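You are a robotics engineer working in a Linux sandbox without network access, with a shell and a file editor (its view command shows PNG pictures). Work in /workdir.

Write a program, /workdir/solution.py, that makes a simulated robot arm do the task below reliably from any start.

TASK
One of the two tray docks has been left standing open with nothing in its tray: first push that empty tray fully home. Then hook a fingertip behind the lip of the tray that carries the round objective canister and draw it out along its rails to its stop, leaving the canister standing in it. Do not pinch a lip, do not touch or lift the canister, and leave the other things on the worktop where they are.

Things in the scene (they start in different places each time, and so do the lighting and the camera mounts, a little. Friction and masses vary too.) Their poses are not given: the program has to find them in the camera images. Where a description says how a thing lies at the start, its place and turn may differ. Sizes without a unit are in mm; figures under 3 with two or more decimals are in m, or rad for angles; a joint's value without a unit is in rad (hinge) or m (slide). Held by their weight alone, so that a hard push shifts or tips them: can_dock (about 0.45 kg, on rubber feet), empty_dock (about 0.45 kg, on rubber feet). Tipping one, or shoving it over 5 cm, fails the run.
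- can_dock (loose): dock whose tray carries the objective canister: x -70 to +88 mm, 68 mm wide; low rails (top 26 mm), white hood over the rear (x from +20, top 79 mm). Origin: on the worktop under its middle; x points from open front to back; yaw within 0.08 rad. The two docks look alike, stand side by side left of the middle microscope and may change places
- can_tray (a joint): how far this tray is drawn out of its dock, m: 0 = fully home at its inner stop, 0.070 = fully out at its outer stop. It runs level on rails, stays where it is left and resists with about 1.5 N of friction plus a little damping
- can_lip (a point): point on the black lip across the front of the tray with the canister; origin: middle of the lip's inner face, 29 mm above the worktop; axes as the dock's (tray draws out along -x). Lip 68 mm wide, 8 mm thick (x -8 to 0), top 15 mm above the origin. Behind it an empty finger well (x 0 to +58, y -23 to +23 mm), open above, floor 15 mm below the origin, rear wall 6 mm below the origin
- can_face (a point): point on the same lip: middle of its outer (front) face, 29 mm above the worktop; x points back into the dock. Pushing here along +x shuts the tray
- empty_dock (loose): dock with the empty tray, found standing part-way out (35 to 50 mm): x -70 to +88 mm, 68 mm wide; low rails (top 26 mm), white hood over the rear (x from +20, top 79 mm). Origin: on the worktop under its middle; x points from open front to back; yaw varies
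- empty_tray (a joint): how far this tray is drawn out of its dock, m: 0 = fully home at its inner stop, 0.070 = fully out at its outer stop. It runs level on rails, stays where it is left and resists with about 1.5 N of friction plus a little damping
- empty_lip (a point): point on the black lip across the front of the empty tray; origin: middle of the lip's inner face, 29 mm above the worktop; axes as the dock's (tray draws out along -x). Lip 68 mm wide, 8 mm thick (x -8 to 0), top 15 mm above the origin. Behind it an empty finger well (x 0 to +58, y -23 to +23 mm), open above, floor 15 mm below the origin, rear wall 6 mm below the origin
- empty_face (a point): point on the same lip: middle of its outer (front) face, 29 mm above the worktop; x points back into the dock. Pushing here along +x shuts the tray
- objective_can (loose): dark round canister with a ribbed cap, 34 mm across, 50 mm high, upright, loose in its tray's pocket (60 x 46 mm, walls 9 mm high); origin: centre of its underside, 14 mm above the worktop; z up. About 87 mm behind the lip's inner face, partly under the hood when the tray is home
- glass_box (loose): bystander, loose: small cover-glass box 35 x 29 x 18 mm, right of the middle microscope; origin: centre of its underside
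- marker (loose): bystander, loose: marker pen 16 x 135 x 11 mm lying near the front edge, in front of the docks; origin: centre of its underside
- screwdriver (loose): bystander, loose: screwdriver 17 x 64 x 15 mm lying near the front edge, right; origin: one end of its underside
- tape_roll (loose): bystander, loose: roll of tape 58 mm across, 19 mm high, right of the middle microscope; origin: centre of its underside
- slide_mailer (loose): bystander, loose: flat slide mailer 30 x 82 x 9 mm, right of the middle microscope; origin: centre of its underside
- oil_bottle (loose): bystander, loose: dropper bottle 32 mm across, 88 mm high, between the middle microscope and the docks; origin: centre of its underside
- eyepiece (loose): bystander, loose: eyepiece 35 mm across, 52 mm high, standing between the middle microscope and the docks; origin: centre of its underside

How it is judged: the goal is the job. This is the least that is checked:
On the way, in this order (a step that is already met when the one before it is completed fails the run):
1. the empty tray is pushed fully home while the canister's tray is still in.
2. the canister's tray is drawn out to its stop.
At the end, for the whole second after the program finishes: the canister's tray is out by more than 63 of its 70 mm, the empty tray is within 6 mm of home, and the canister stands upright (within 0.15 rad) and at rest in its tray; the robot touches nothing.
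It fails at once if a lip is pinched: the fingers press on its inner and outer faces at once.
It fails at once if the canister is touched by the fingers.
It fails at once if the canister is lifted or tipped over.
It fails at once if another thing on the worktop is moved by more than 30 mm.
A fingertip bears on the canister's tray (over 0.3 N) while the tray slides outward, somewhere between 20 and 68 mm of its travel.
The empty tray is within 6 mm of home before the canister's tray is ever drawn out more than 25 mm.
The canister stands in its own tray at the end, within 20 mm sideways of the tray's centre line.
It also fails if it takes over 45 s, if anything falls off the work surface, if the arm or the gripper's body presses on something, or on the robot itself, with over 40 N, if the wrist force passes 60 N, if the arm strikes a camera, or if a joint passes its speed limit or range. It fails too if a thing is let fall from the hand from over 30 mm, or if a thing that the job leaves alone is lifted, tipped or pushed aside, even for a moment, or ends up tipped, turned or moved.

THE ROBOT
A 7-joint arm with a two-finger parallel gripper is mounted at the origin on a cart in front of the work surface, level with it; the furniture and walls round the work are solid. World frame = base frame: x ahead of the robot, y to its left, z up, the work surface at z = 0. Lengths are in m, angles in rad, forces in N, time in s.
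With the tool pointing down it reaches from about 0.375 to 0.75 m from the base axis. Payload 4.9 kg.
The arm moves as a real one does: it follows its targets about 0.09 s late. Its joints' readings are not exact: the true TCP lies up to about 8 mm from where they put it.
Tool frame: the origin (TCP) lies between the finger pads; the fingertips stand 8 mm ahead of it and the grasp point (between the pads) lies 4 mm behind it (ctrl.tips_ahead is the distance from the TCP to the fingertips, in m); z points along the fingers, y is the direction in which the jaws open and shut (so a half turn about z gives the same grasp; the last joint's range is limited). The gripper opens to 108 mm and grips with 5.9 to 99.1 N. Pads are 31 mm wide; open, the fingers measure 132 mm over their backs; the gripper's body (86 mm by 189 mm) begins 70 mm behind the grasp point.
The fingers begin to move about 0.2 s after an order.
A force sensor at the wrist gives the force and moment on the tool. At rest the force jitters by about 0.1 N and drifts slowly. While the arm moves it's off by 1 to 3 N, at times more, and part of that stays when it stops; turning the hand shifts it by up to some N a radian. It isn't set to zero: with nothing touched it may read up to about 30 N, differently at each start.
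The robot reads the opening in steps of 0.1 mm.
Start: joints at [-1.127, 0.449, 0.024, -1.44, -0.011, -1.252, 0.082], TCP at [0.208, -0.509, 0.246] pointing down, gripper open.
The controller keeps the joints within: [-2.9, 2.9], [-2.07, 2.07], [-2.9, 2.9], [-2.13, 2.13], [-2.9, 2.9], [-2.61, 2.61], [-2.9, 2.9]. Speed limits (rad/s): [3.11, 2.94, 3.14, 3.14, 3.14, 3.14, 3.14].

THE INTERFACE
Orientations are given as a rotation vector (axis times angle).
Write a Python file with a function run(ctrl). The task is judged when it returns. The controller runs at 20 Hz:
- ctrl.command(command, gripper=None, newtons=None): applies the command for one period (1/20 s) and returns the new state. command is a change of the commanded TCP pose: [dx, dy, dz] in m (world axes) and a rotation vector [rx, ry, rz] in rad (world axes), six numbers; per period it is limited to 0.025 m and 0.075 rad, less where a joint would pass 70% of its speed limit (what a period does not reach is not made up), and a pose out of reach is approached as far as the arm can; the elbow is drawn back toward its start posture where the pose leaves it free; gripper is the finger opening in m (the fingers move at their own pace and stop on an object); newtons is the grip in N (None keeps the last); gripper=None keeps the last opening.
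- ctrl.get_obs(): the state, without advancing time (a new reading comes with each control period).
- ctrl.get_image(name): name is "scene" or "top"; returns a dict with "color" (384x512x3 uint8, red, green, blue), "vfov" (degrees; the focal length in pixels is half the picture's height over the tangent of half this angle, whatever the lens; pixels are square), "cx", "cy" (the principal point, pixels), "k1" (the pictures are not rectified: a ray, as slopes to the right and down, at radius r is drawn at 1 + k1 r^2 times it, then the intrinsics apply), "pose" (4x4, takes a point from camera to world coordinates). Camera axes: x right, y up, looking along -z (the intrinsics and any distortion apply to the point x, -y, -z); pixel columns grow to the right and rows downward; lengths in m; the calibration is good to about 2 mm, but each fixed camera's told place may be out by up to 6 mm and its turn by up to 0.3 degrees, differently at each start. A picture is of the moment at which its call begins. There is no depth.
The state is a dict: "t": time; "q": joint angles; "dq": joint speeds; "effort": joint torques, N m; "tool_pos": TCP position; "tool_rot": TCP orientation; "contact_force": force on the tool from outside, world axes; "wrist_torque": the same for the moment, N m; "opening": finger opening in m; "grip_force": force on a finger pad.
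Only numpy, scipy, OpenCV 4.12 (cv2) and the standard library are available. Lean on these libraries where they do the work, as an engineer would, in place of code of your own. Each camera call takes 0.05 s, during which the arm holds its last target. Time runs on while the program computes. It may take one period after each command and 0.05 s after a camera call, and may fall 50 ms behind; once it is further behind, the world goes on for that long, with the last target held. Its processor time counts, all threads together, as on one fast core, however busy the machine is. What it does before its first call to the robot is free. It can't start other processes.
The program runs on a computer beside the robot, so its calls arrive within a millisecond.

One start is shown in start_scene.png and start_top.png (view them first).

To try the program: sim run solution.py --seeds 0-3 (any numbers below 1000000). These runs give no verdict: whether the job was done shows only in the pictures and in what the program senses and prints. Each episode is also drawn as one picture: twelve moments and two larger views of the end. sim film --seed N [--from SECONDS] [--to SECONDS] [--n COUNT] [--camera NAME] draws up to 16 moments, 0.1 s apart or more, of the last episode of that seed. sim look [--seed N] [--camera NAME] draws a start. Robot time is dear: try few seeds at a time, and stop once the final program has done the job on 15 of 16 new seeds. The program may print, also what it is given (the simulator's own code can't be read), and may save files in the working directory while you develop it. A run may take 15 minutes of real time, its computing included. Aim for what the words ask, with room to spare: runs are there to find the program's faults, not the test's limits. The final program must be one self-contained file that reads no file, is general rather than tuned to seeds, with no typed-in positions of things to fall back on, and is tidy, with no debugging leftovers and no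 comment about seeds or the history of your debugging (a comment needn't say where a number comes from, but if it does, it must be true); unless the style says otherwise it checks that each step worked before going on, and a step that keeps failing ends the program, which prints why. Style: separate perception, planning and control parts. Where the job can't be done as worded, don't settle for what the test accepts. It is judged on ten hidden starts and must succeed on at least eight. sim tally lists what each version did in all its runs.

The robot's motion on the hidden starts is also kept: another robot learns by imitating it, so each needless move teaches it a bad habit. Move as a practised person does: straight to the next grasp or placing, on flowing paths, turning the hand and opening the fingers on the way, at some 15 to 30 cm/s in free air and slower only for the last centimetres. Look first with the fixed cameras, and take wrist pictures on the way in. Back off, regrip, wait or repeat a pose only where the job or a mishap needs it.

View /workdir/start_scene.png

View /workdir/start_top.png

```bash
cd /workdir; ls -la; sim --help; sim run --help; sim look --help; sim film --help; python3 -V; nproc
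```

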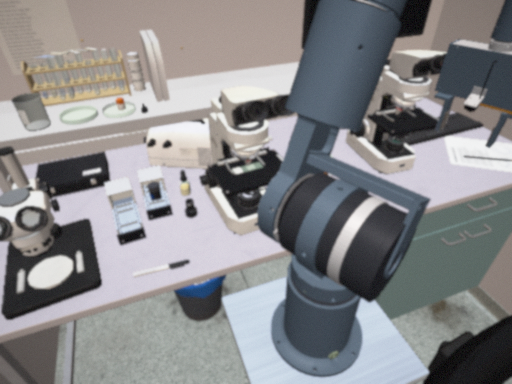

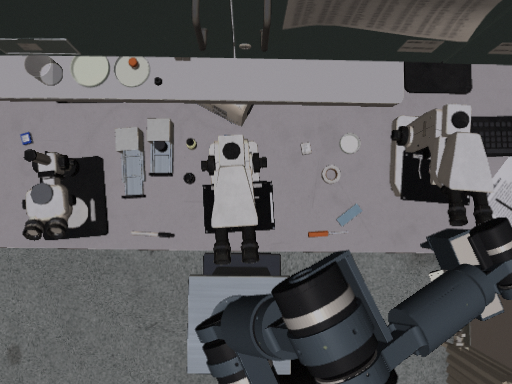

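```text
total 588
drwxr-xr-x  3 agent agent   4096 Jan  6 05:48 .
drwxr-xr-x 23 root  root    4096 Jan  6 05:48 ..
drwxr-xr-x  2 agent agent   4096 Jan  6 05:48 pics
-rw-r--r--  1 agent agent 310385 Jan  1  1970 start_scene.png
-rw-r--r--  1 agent agent 276287 Jan  1  1970 start_top.png
usage: sim [-h] {run,look,film,tally} ...

positional arguments:
  {run,look,film,tally}

options:
  -h, --help            show this help message and exit
usage: sim run [-h] [--seeds SEEDS] [--film] program

positional arguments:
  program

options:
  -h, --help     show this help message and exit
  --seeds SEEDS
  --film
usage: sim look [-h] [--seed SEED] [--camera CAMERA]

options:
  -h, --help       show this help message and exit
  --seed SEED
  --camera CAMERA
usage: sim film [-h] [--seed SEED] [--from START] [--to STOP] [--n N]
                [--camera CAMERA]

options:
  -h, --help       show this help message and exit
  --seed SEED
  --from START
  --to STOP
  --n N
  --camera CAMERA
Python 3.13.15
4
```

```bash
cd /workdir; mkdir -p dev; cat > dev/grab.py <<'E'
import numpy as np, pickle, os, time
def run(ctrl):
    o=ctrl.get_obs(); print(o); print([a for a in dir(ctrl) if not a.startswith('_')], ctrl.tips_ahead)
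    d={'obs':o}
    for n in ('scene','top'):
        d[n]=[ctrl.get_image(n) for _ in range(3)]
        print(n,{k:v for k,v in d[n][0].items() if k!='color'})
    i=0
    while os.path.exists(f'/workdir/dev/g{i}.pkl'): i+=1
    pickle.dump(d,open(f'/workdir/dev/g{i}.pkl','wb'))
E
sim run dev/grab.py --seeds 0-5; ls dev pics; python3 -c "import cv2,scipy,numpy;print(cv2.__version__,scipy.__version__,numpy.__version__)"; pip list 2>/dev/null
```

```text
seed 0: ran (1.6 s)
  peaks (forces smoothed over 0.04 s; joint_speed as a share of its limit): {'wrist_N': 0.03, 'joint_speed': 0.0}
  printed:
    {'t': 0.0, 'q': array([-1.12681365,  0.44931149,  0.02437375, -1.44056501, -0.01105359,
           -1.25236577,  0.08162633]), 'dq': array([-0.00117436, -0.00050888, -0.00104823,  0.00011588,  0.00059171,
            0.00170102,  0.00017444]), 'effort': array([-7.29399958e-02, -4.41364959e+01, -1.98930785e+00,  1.48297736e+01,
           -8.48584935e-01,  8.90652886e-03,  6.68870182e-02]), 'tool_pos': array([ 0.20793976, -0.5089579 ,  0.24631884]), 'tool_rot': array([-2.60756263e+00,  1.75161365e+00,  6.37112367e-04]), 'contact_force': array([  6.5483931 ,  12.78421525, -21.4262034 ]), 'wrist_torque': array([ 0.40865112, -0.01638103,  0.11348072]), 'grip_force': 0.0, 'opening': 0.10758300000000001}
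    ['MotionError', 'command', 'get_image', 'get_obs', 'tips_ahead'] 0.008
    scene {'vfov': 58.81869578529161, 'cx': 255.83064336406756, 'cy': 192.02682652225818, 'k1': 0.006564189283709327, 'pose': array([[-0.35743168,  0.56227295, -0.74571558, -0.31875218],
           [-0.93362498, -0.23583088,  0.26968166,  0.22616566],
           [-0.02422806,  0.79261146,  0.60924549,  0.64300476],
           [ 0.        ,  0.        ,  0.        ,  1.        ]])}
    top {'vfov': 47.41631315709987, 'cx': 252.51048124621357, 'cy': 190.14460492615385, 'k1': -0.034828437555980675, 'pose': array([[ 0.00267397,  0.9961226 , -0.08793526,  0.32548665],
           [-0.999995  ,  0.00281213,  0.00144731, -0.002454  ],
           [ 0.00168899,  0.08793095,  0.99612514,  1.36096346],
           [ 0.        ,  0.        ,  0.        ,  1.        ]])}
seed 1: ran (1.6 s)
  peaks (forces smoothed over 0.04 s; joint_speed as a share of its limit): {'wrist_N': 0.03, 'joint_speed': 0.0}
  printed:
    {'t': 0.0, 'q': array([-1.12679682,  0.44932691,  0.02435028, -1.44058177, -0.01104883,
           -1.25232126,  0.08159307]), 'dq': array([-9.92563312e-04, -4.71911574e-05,  1.32359907e-03,  1.19135169e-03,
            7.47760094e-04,  7.57372048e-04,  5.30605296e-04]), 'effort': array([-6.31846223e-02, -4.40639066e+01, -1.95441156e+00,  1.49161830e+01,
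           -7.83923358e-01,  3.67858840e-02,  6.57504659e-02]), 'tool_pos': array([ 0.20794099, -0.50896281,  0.2463055 ]), 'tool_rot': array([-2.60759551e+00,  1.75158346e+00,  6.24543708e-04]), 'contact_force': array([  1.95854006, -12.04624892,  -5.52122344]), 'wrist_torque': array([ 0.03267549, -0.00705549,  0.01299973]), 'grip_force': 0.0, 'opening': 0.10758300000000001}
    ['MotionError', 'command', 'get_image', 'get_obs', 'tips_ahead'] 0.008
    scene {'vfov': 58.81869578529161, 'cx': 255.83064336406756, 'cy': 192.02682652225818, 'k1': 0.006564189283709327, 'pose': array([[-0.3191026 ,  0.57125347, -0.75620302, -0.30258108],
           [-0.94770572, -0.19674878,  0.25128429,  0.2445505 ],
           [-0.005235  ,  0.79684339,  0.60416323,  0.6456739 ],
           [ 0.        ,  0.        ,  0.        ,  1.        ]])}
    top {'vfov': 47.41631315709987, 'cx': 252.51048124621357, 'cy': 190.14460492615385, 'k1': -0.034828437555980675, 'pose': array([[-0.01928342,  0.99780279, -0.06338565,  0.32526288],
           [-0.99979982, -0.01890605,  0.00654804, -0.01314459],
           [ 0.00533528,  0.06349923,  0.99796763,  1.3564797 ],
           [ 0.        ,  0.        ,  0.        ,  1.        ]])}
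seed 2: ran (1.6 s)
  peaks (forces smoothed over 0.04 s; joint_speed as a share of its limit): {'wrist_N': 0.03, 'joint_speed': 0.0}
  printed:
    {'t': 0.0, 'q': array([-1.12677417,  0.44932749,  0.0243611 , -1.44056658, -0.01106714,
           -1.25230776,  0.08160429]), 'dq': array([ 0.00084379,  0.00044882,  0.00072636, -0.00079044,  0.00059429,
            0.00012304,  0.00014632]), 'effort': array([-7.42495335e-02, -4.41305353e+01, -2.06290192e+00,  1.48289818e+01,
           -8.28698337e-01,  1.38330575e-02, -1.16297252e-02]), 'tool_pos': array([ 0.20795798, -0.50897009,  0.24631078]), 'tool_rot': array([-2.60763962e+00,  1.75156244e+00,  5.95621526e-04]), 'contact_force': array([ -0.48783441,  -4.70655791, -18.34978052]), 'wrist_torque': array([ 0.12106534, -0.2693284 ,  0.06474804]), 'grip_force': 0.0, 'opening': 0.10758300000000001}
    ['MotionError', 'command', 'get_image', 'get_obs', 'tips_ahead'] 0.008
    scene {'vfov': 58.81869578529161, 'cx': 255.83064336406756, 'cy': 192.02682652225818, 'k1': 0.006564189283709327, 'pose': array([[-3.29416923e-01,  5.76601451e-01, -7.47673229e-01,
            -3.23417138e-01],
           [-9.44184563e-01, -2.01143127e-01,  2.60877275e-01,
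             2.25865693e-01],
           [ 3.28836758e-05,  7.91878911e-01,  6.10678139e-01,
             6.51596925e-01],
           [ 0.00000000e+00,  0.00000000e+00,  0.00000000e+00,
             1.00000000e+00]])}
    top {'vfov': 47.41631315709987, 'cx': 252.51048124621357, 'cy': 190.14460492615385, 'k1': -0.034828437555980675, 'pose': array([[-0.0293669 ,  0.99594666, -0.08501669,  0.31153481],
           [-0.99955424, -0.02971751, -0.00286108, -0.02066916],
           [-0.00537597,  0.08489478,  0.99637542,  1.38534867],
           [ 0.        ,  0.        ,  0.        ,  1.        ]])}
seed 3: ran (1.6 s)
  peaks (forces smoothed over 0.04 s; joint_speed as a share of its limit): {'wrist_N': 0.03, 'joint_speed': 0.0}
  printed:
    {'t': 0.0, 'q': array([-1.12679049,  0.44932446,  0.02434429, -1.4405685 , -0.01102619,
           -1.25233012,  0.08160959]), 'dq': array([ 1.94864761e-04,  6.94179059e-04, -2.63988053e-04, -5.00988544e-04,
           -8.00267852e-06, -9.42689851e-04, -1.58015458e-05]), 'effort': array([-5.52530499e-04, -4.40995372e+01, -2.02500388e+00,  1.47626895e+01,
           -8.30585525e-01,  5.59656760e-02,  8.09001514e-02]), 'tool_pos': array([ 0.207949  , -0.50896142,  0.24631066]), 'tool_rot': array([-2.60756466e+00,  1.75160591e+00,  6.00829663e-04]), 'contact_force': array([ 5.99125624, -0.10561889,  0.40026413]), 'wrist_torque': array([-0.00658699, -0.08000272,  0.04414454]), 'grip_force': 0.0, 'opening': 0.10758300000000001}
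    ['MotionError', 'command', 'get_image', 'get_obs', 'tips_ahead'] 0.008
    scene {'vfov': 58.81869578529161, 'cx': 255.83064336406756, 'cy': 192.02682652225818, 'k1': 0.006564189283709327, 'pose': array([[-0.29914765,  0.58462096, -0.75414125, -0.31386416],
           [-0.95398784, -0.16630741,  0.24949758,  0.23754183],
           [ 0.02044223,  0.79407819,  0.60747176,  0.65586093],
           [ 0.        ,  0.        ,  0.        ,  1.        ]])}
    top {'vfov': 47.41631315709987, 'cx': 252.51048124621357, 'cy': 190.14460492615385, 'k1': -0.034828437555980675, 'pose': array([[-0.01249641,  0.99739191, -0.07108602,  0.32678512],
           [-0.99991595, -0.01271033, -0.00255777, -0.02109528],
           [-0.00345463,  0.07104808,  0.99746691,  1.38026558],
           [ 0.        ,  0.        ,  0.        ,  1.        ]])}
seed 4: ran (1.6 s)
  peaks (forces smoothed over 0.04 s; joint_speed as a share of its limit): {'wrist_N': 0.03, 'joint_speed': 0.0}
  printed:
    {'t': 0.0, 'q': array([-1.12679285,  0.44932762,  0.02435635, -1.440555  , -0.01104532,
           -1.25233127,  0.08157307]), 'dq': array([-2.90613463e-04, -5.46074139e-04, -5.89386471e-04,  4.09072686e-04,
            4.68794785e-04, -4.35301712e-04, -1.90248451e-05]), 'effort': array([-4.81996229e-02, -4.41892821e+01, -2.05153034e+00,  1.48422938e+01,
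           -8.63607272e-01,  1.09395319e-01, -2.92144603e-02]), 'tool_pos': array([ 0.20795096, -0.50896855,  0.24631392]), 'tool_rot': array([-2.60762233e+00,  1.75154840e+00,  5.97944335e-04]), 'contact_force': array([-14.81842766,  -1.16521806,  -4.52498269]), 'wrist_torque': array([-0.05512866,  0.4016604 ,  0.10987435]), 'grip_force': 0.0, 'opening': 0.10758300000000001}
    ['MotionError', 'command', 'get_image', 'get_obs', 'tips_ahead'] 0.008
    scene {'vfov': 58.81869578529161, 'cx': 255.83064336406756, 'cy': 192.02682652225818, 'k1': 0.006564189283709327, 'pose': array([[-0.33876994,  0.58486523, -0.73699905, -0.30790037],
           [-0.9408448 , -0.20493554,  0.26983789,  0.24900412],
           [ 0.0067815 ,  0.78481469,  0.61969341,  0.66707645],
           [ 0.        ,  0.        ,  0.        ,  1.        ]])}
    top {'vfov': 47.41631315709987, 'cx': 252.51048124621357, 'cy': 190.14460492615385, 'k1': -0.034828437555980675, 'pose': array([[-0.03235691,  0.99530886, -0.09117728,  0.32714722],
           [-0.99946571, -0.03180017,  0.00755267, -0.0139467 ],
           [ 0.00461778,  0.09137294,  0.99580604,  1.35300622],
           [ 0.        ,  0.        ,  0.        ,  1.        ]])}
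seed 5: ran (1.6 s)
  peaks (forces smoothed over 0.04 s; joint_speed as a share of its limit): {'wrist_N': 0.03, 'joint_speed': 0.0}
  printed:
    {'t': 0.0, 'q': array([-1.12678922,  0.44930978,  0.02435197, -1.44059416, -0.01104213,
           -1.25235241,  0.08156798]), 'dq': array([-5.40937576e-04, -1.09600673e-03,  3.59386580e-04,  9.64976530e-05,
            5.39975361e-04, -1.75421094e-03, -7.39804331e-04]), 'effort': array([-1.79228314e-02, -4.42069128e+01, -1.98500115e+00,  1.47292771e+01,
           -8.76706173e-01, -4.19436336e-03,  9.65095909e-02]), 'tool_pos': array([ 0.20794058, -0.50894592,  0.24631022]), 'tool_rot': array([-2.60760818e+00,  1.75153095e+00,  6.55584393e-04]), 'contact_force': array([  3.00789628, -15.06679271,  -2.91620676]), 'wrist_torque': array([-1.02454615, -0.11861985, -0.43116316]), 'grip_force': 0.0, 'opening': 0.10758300000000001}
    ['MotionError', 'command', 'get_image', 'get_obs', 'tips_ahead'] 0.008
    scene {'vfov': 58.81869578529161, 'cx': 255.83064336406756, 'cy': 192.02682652225818, 'k1': 0.006564189283709327, 'pose': array([[-0.3291411 ,  0.54535399, -0.77087948, -0.31374125],
           [-0.94423901, -0.19775766,  0.26325767,  0.25419766],
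           [-0.0088787 ,  0.81454339,  0.58003468,  0.64549147],
           [ 0.        ,  0.        ,  0.        ,  1.        ]])}
    top {'vfov': 47.41631315709987, 'cx': 252.51048124621357, 'cy': 190.14460492615385, 'k1': -0.034828437555980675, 'pose': array([[-0.02026355,  0.99503105, -0.0974813 ,  0.30053543],
           [-0.99979264, -0.0199705 ,  0.00398104, -0.01438106],
           [ 0.00201451,  0.09754176,  0.99522939,  1.38440553],
           [ 0.        ,  0.        ,  0.        ,  1.        ]])}
6 run
dev:
g0.pkl
g1.pkl
g2.pkl
g3.pkl
g4.pkl
g5.pkl
grab.py

pics:
4.12.0 1.16.1 2.3.5
```

```bash
cd /workdir; cat > dev/v.py <<'E'
import pickle,numpy as np,cv2,sys
def proj(im,P):
    T=im['pose'];p=(np.asarray(P,float)-T[:3,3])@T[:3,:3]
    a=p[...,0]/-p[...,2]; b=p[...,1]/p[...,2]
    f=192/np.tan(np.radians(im['vfov'])/2); s=1+im['k1']*(a*a+b*b)
    return np.stack([im['cx']+f*a*s,im['cy']+f*b*s],-1)
if __name__=='__main__':
  for n in ('top','scene'):
    ts=[]
    for i in range(6):
        d=pickle.load(open(f'dev/g{i}.pkl','rb'))
        im=d[n][0]; c=proj(im,[.53,.33,.03]).astype(int)
        ts.append(cv2.resize(im['color'][c[1]-55:c[1]+55,c[0]-55:c[0]+55,::-1],None,fx=5,fy=5,interpolation=cv2.INTER_CUBIC))
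    cv2.imwrite(f'dev/{n}.png',np.vstack([np.hstack(ts[:3]),np.hstack(ts[3:])]))
E
python3 dev/v.py; sim look --seed 0; sim look --seed 0 --camera foo; ls pics
```

View /workdir/dev/top.png

View /workdir/dev/scene.png

```text
picture: /workdir/pics/look_1.png
look_1.png
refused: cameras: scene, top
```

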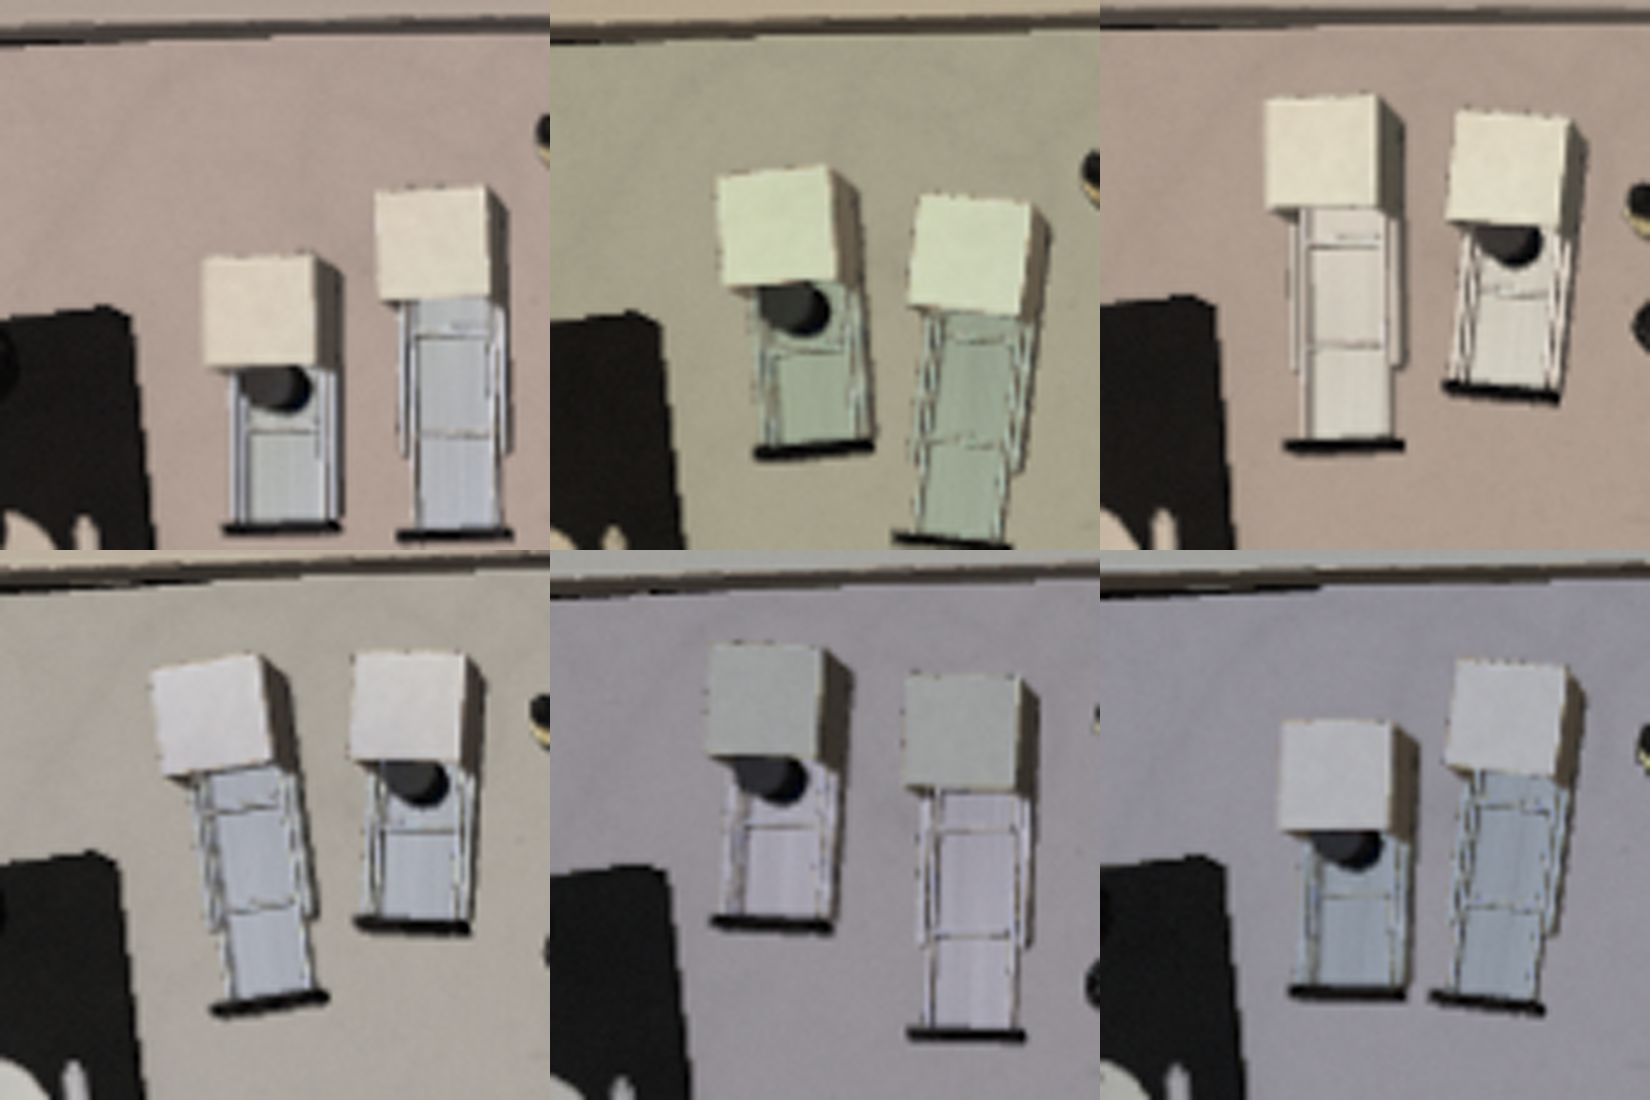

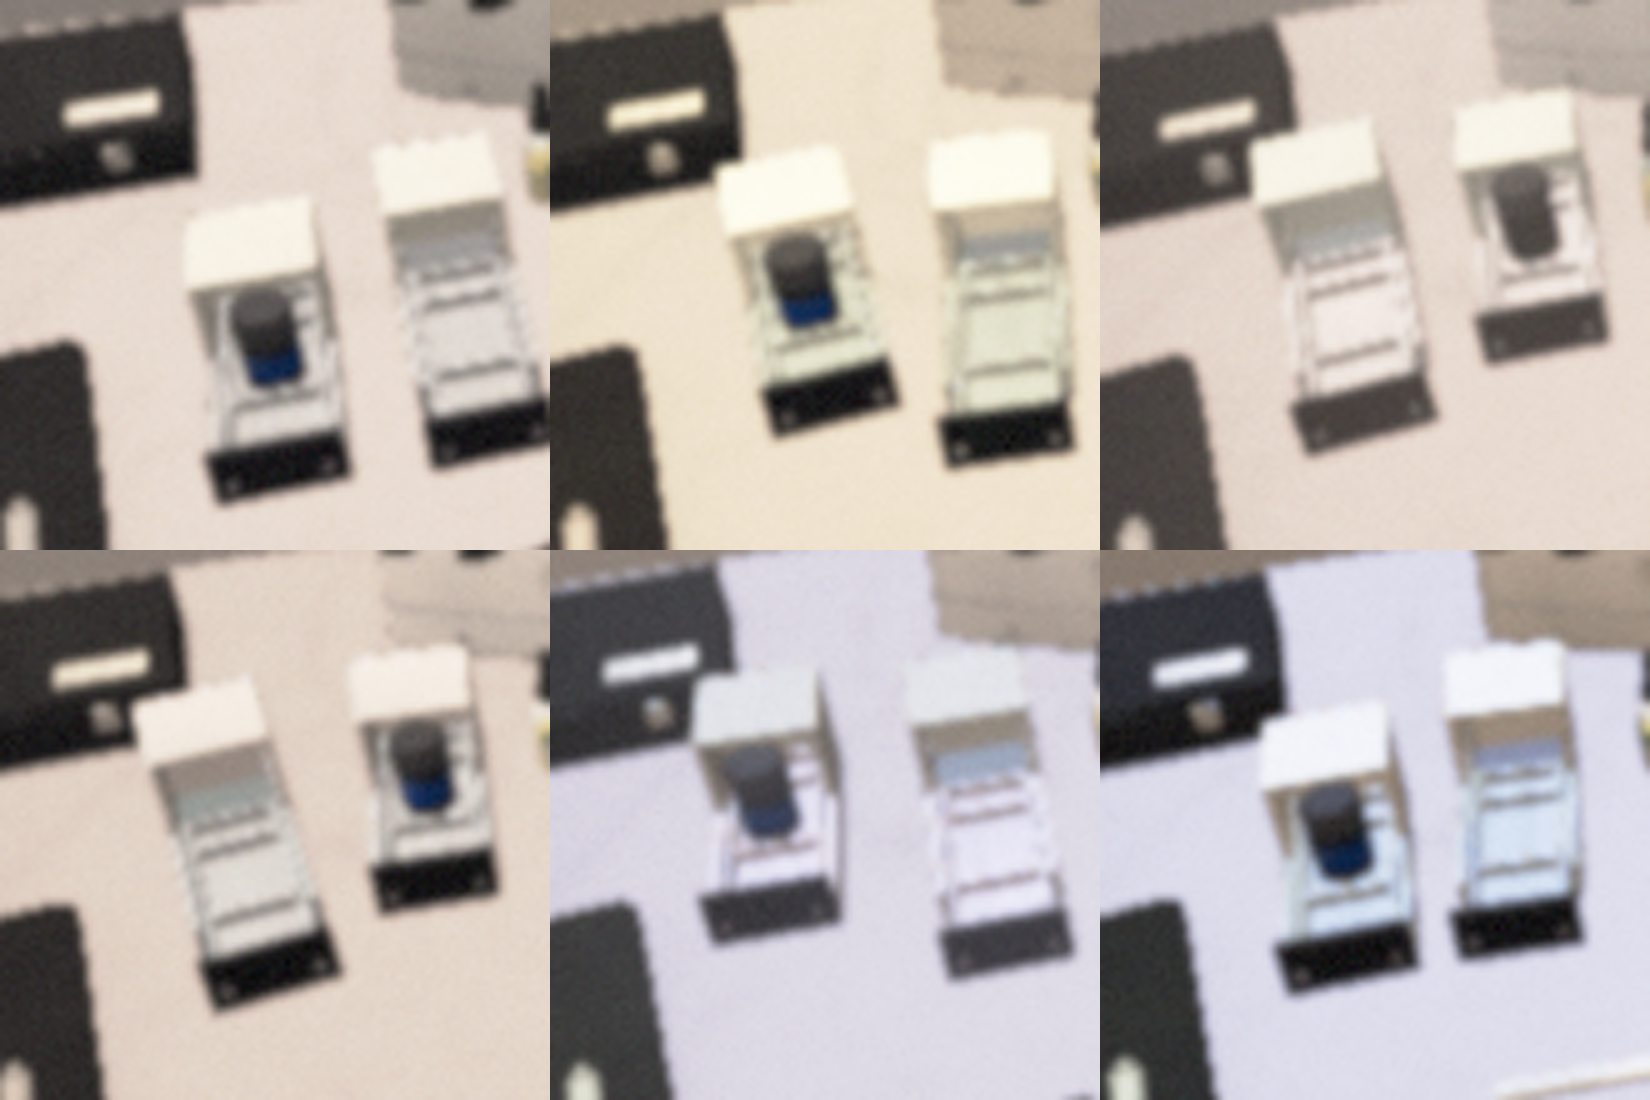

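```bash
cd /workdir; cat > dev/v2.py <<'E'
import pickle,numpy as np,cv2
for n in ('top','scene'):
    d=pickle.load(open(f'dev/g0.pkl','rb'))
    a=np.mean([i['color'] for i in d[n]],0)[...,::-1]
    a=(255*(a/255)**.8).astype(np.uint8)
    cv2.imwrite(f'dev/{n}.png',cv2.resize(a,None,fx=3,fy=3,interpolation=cv2.INTER_CUBIC))
E
python3 dev/v2.py
```

View /workdir/dev/top.png

View /workdir/dev/scene.png

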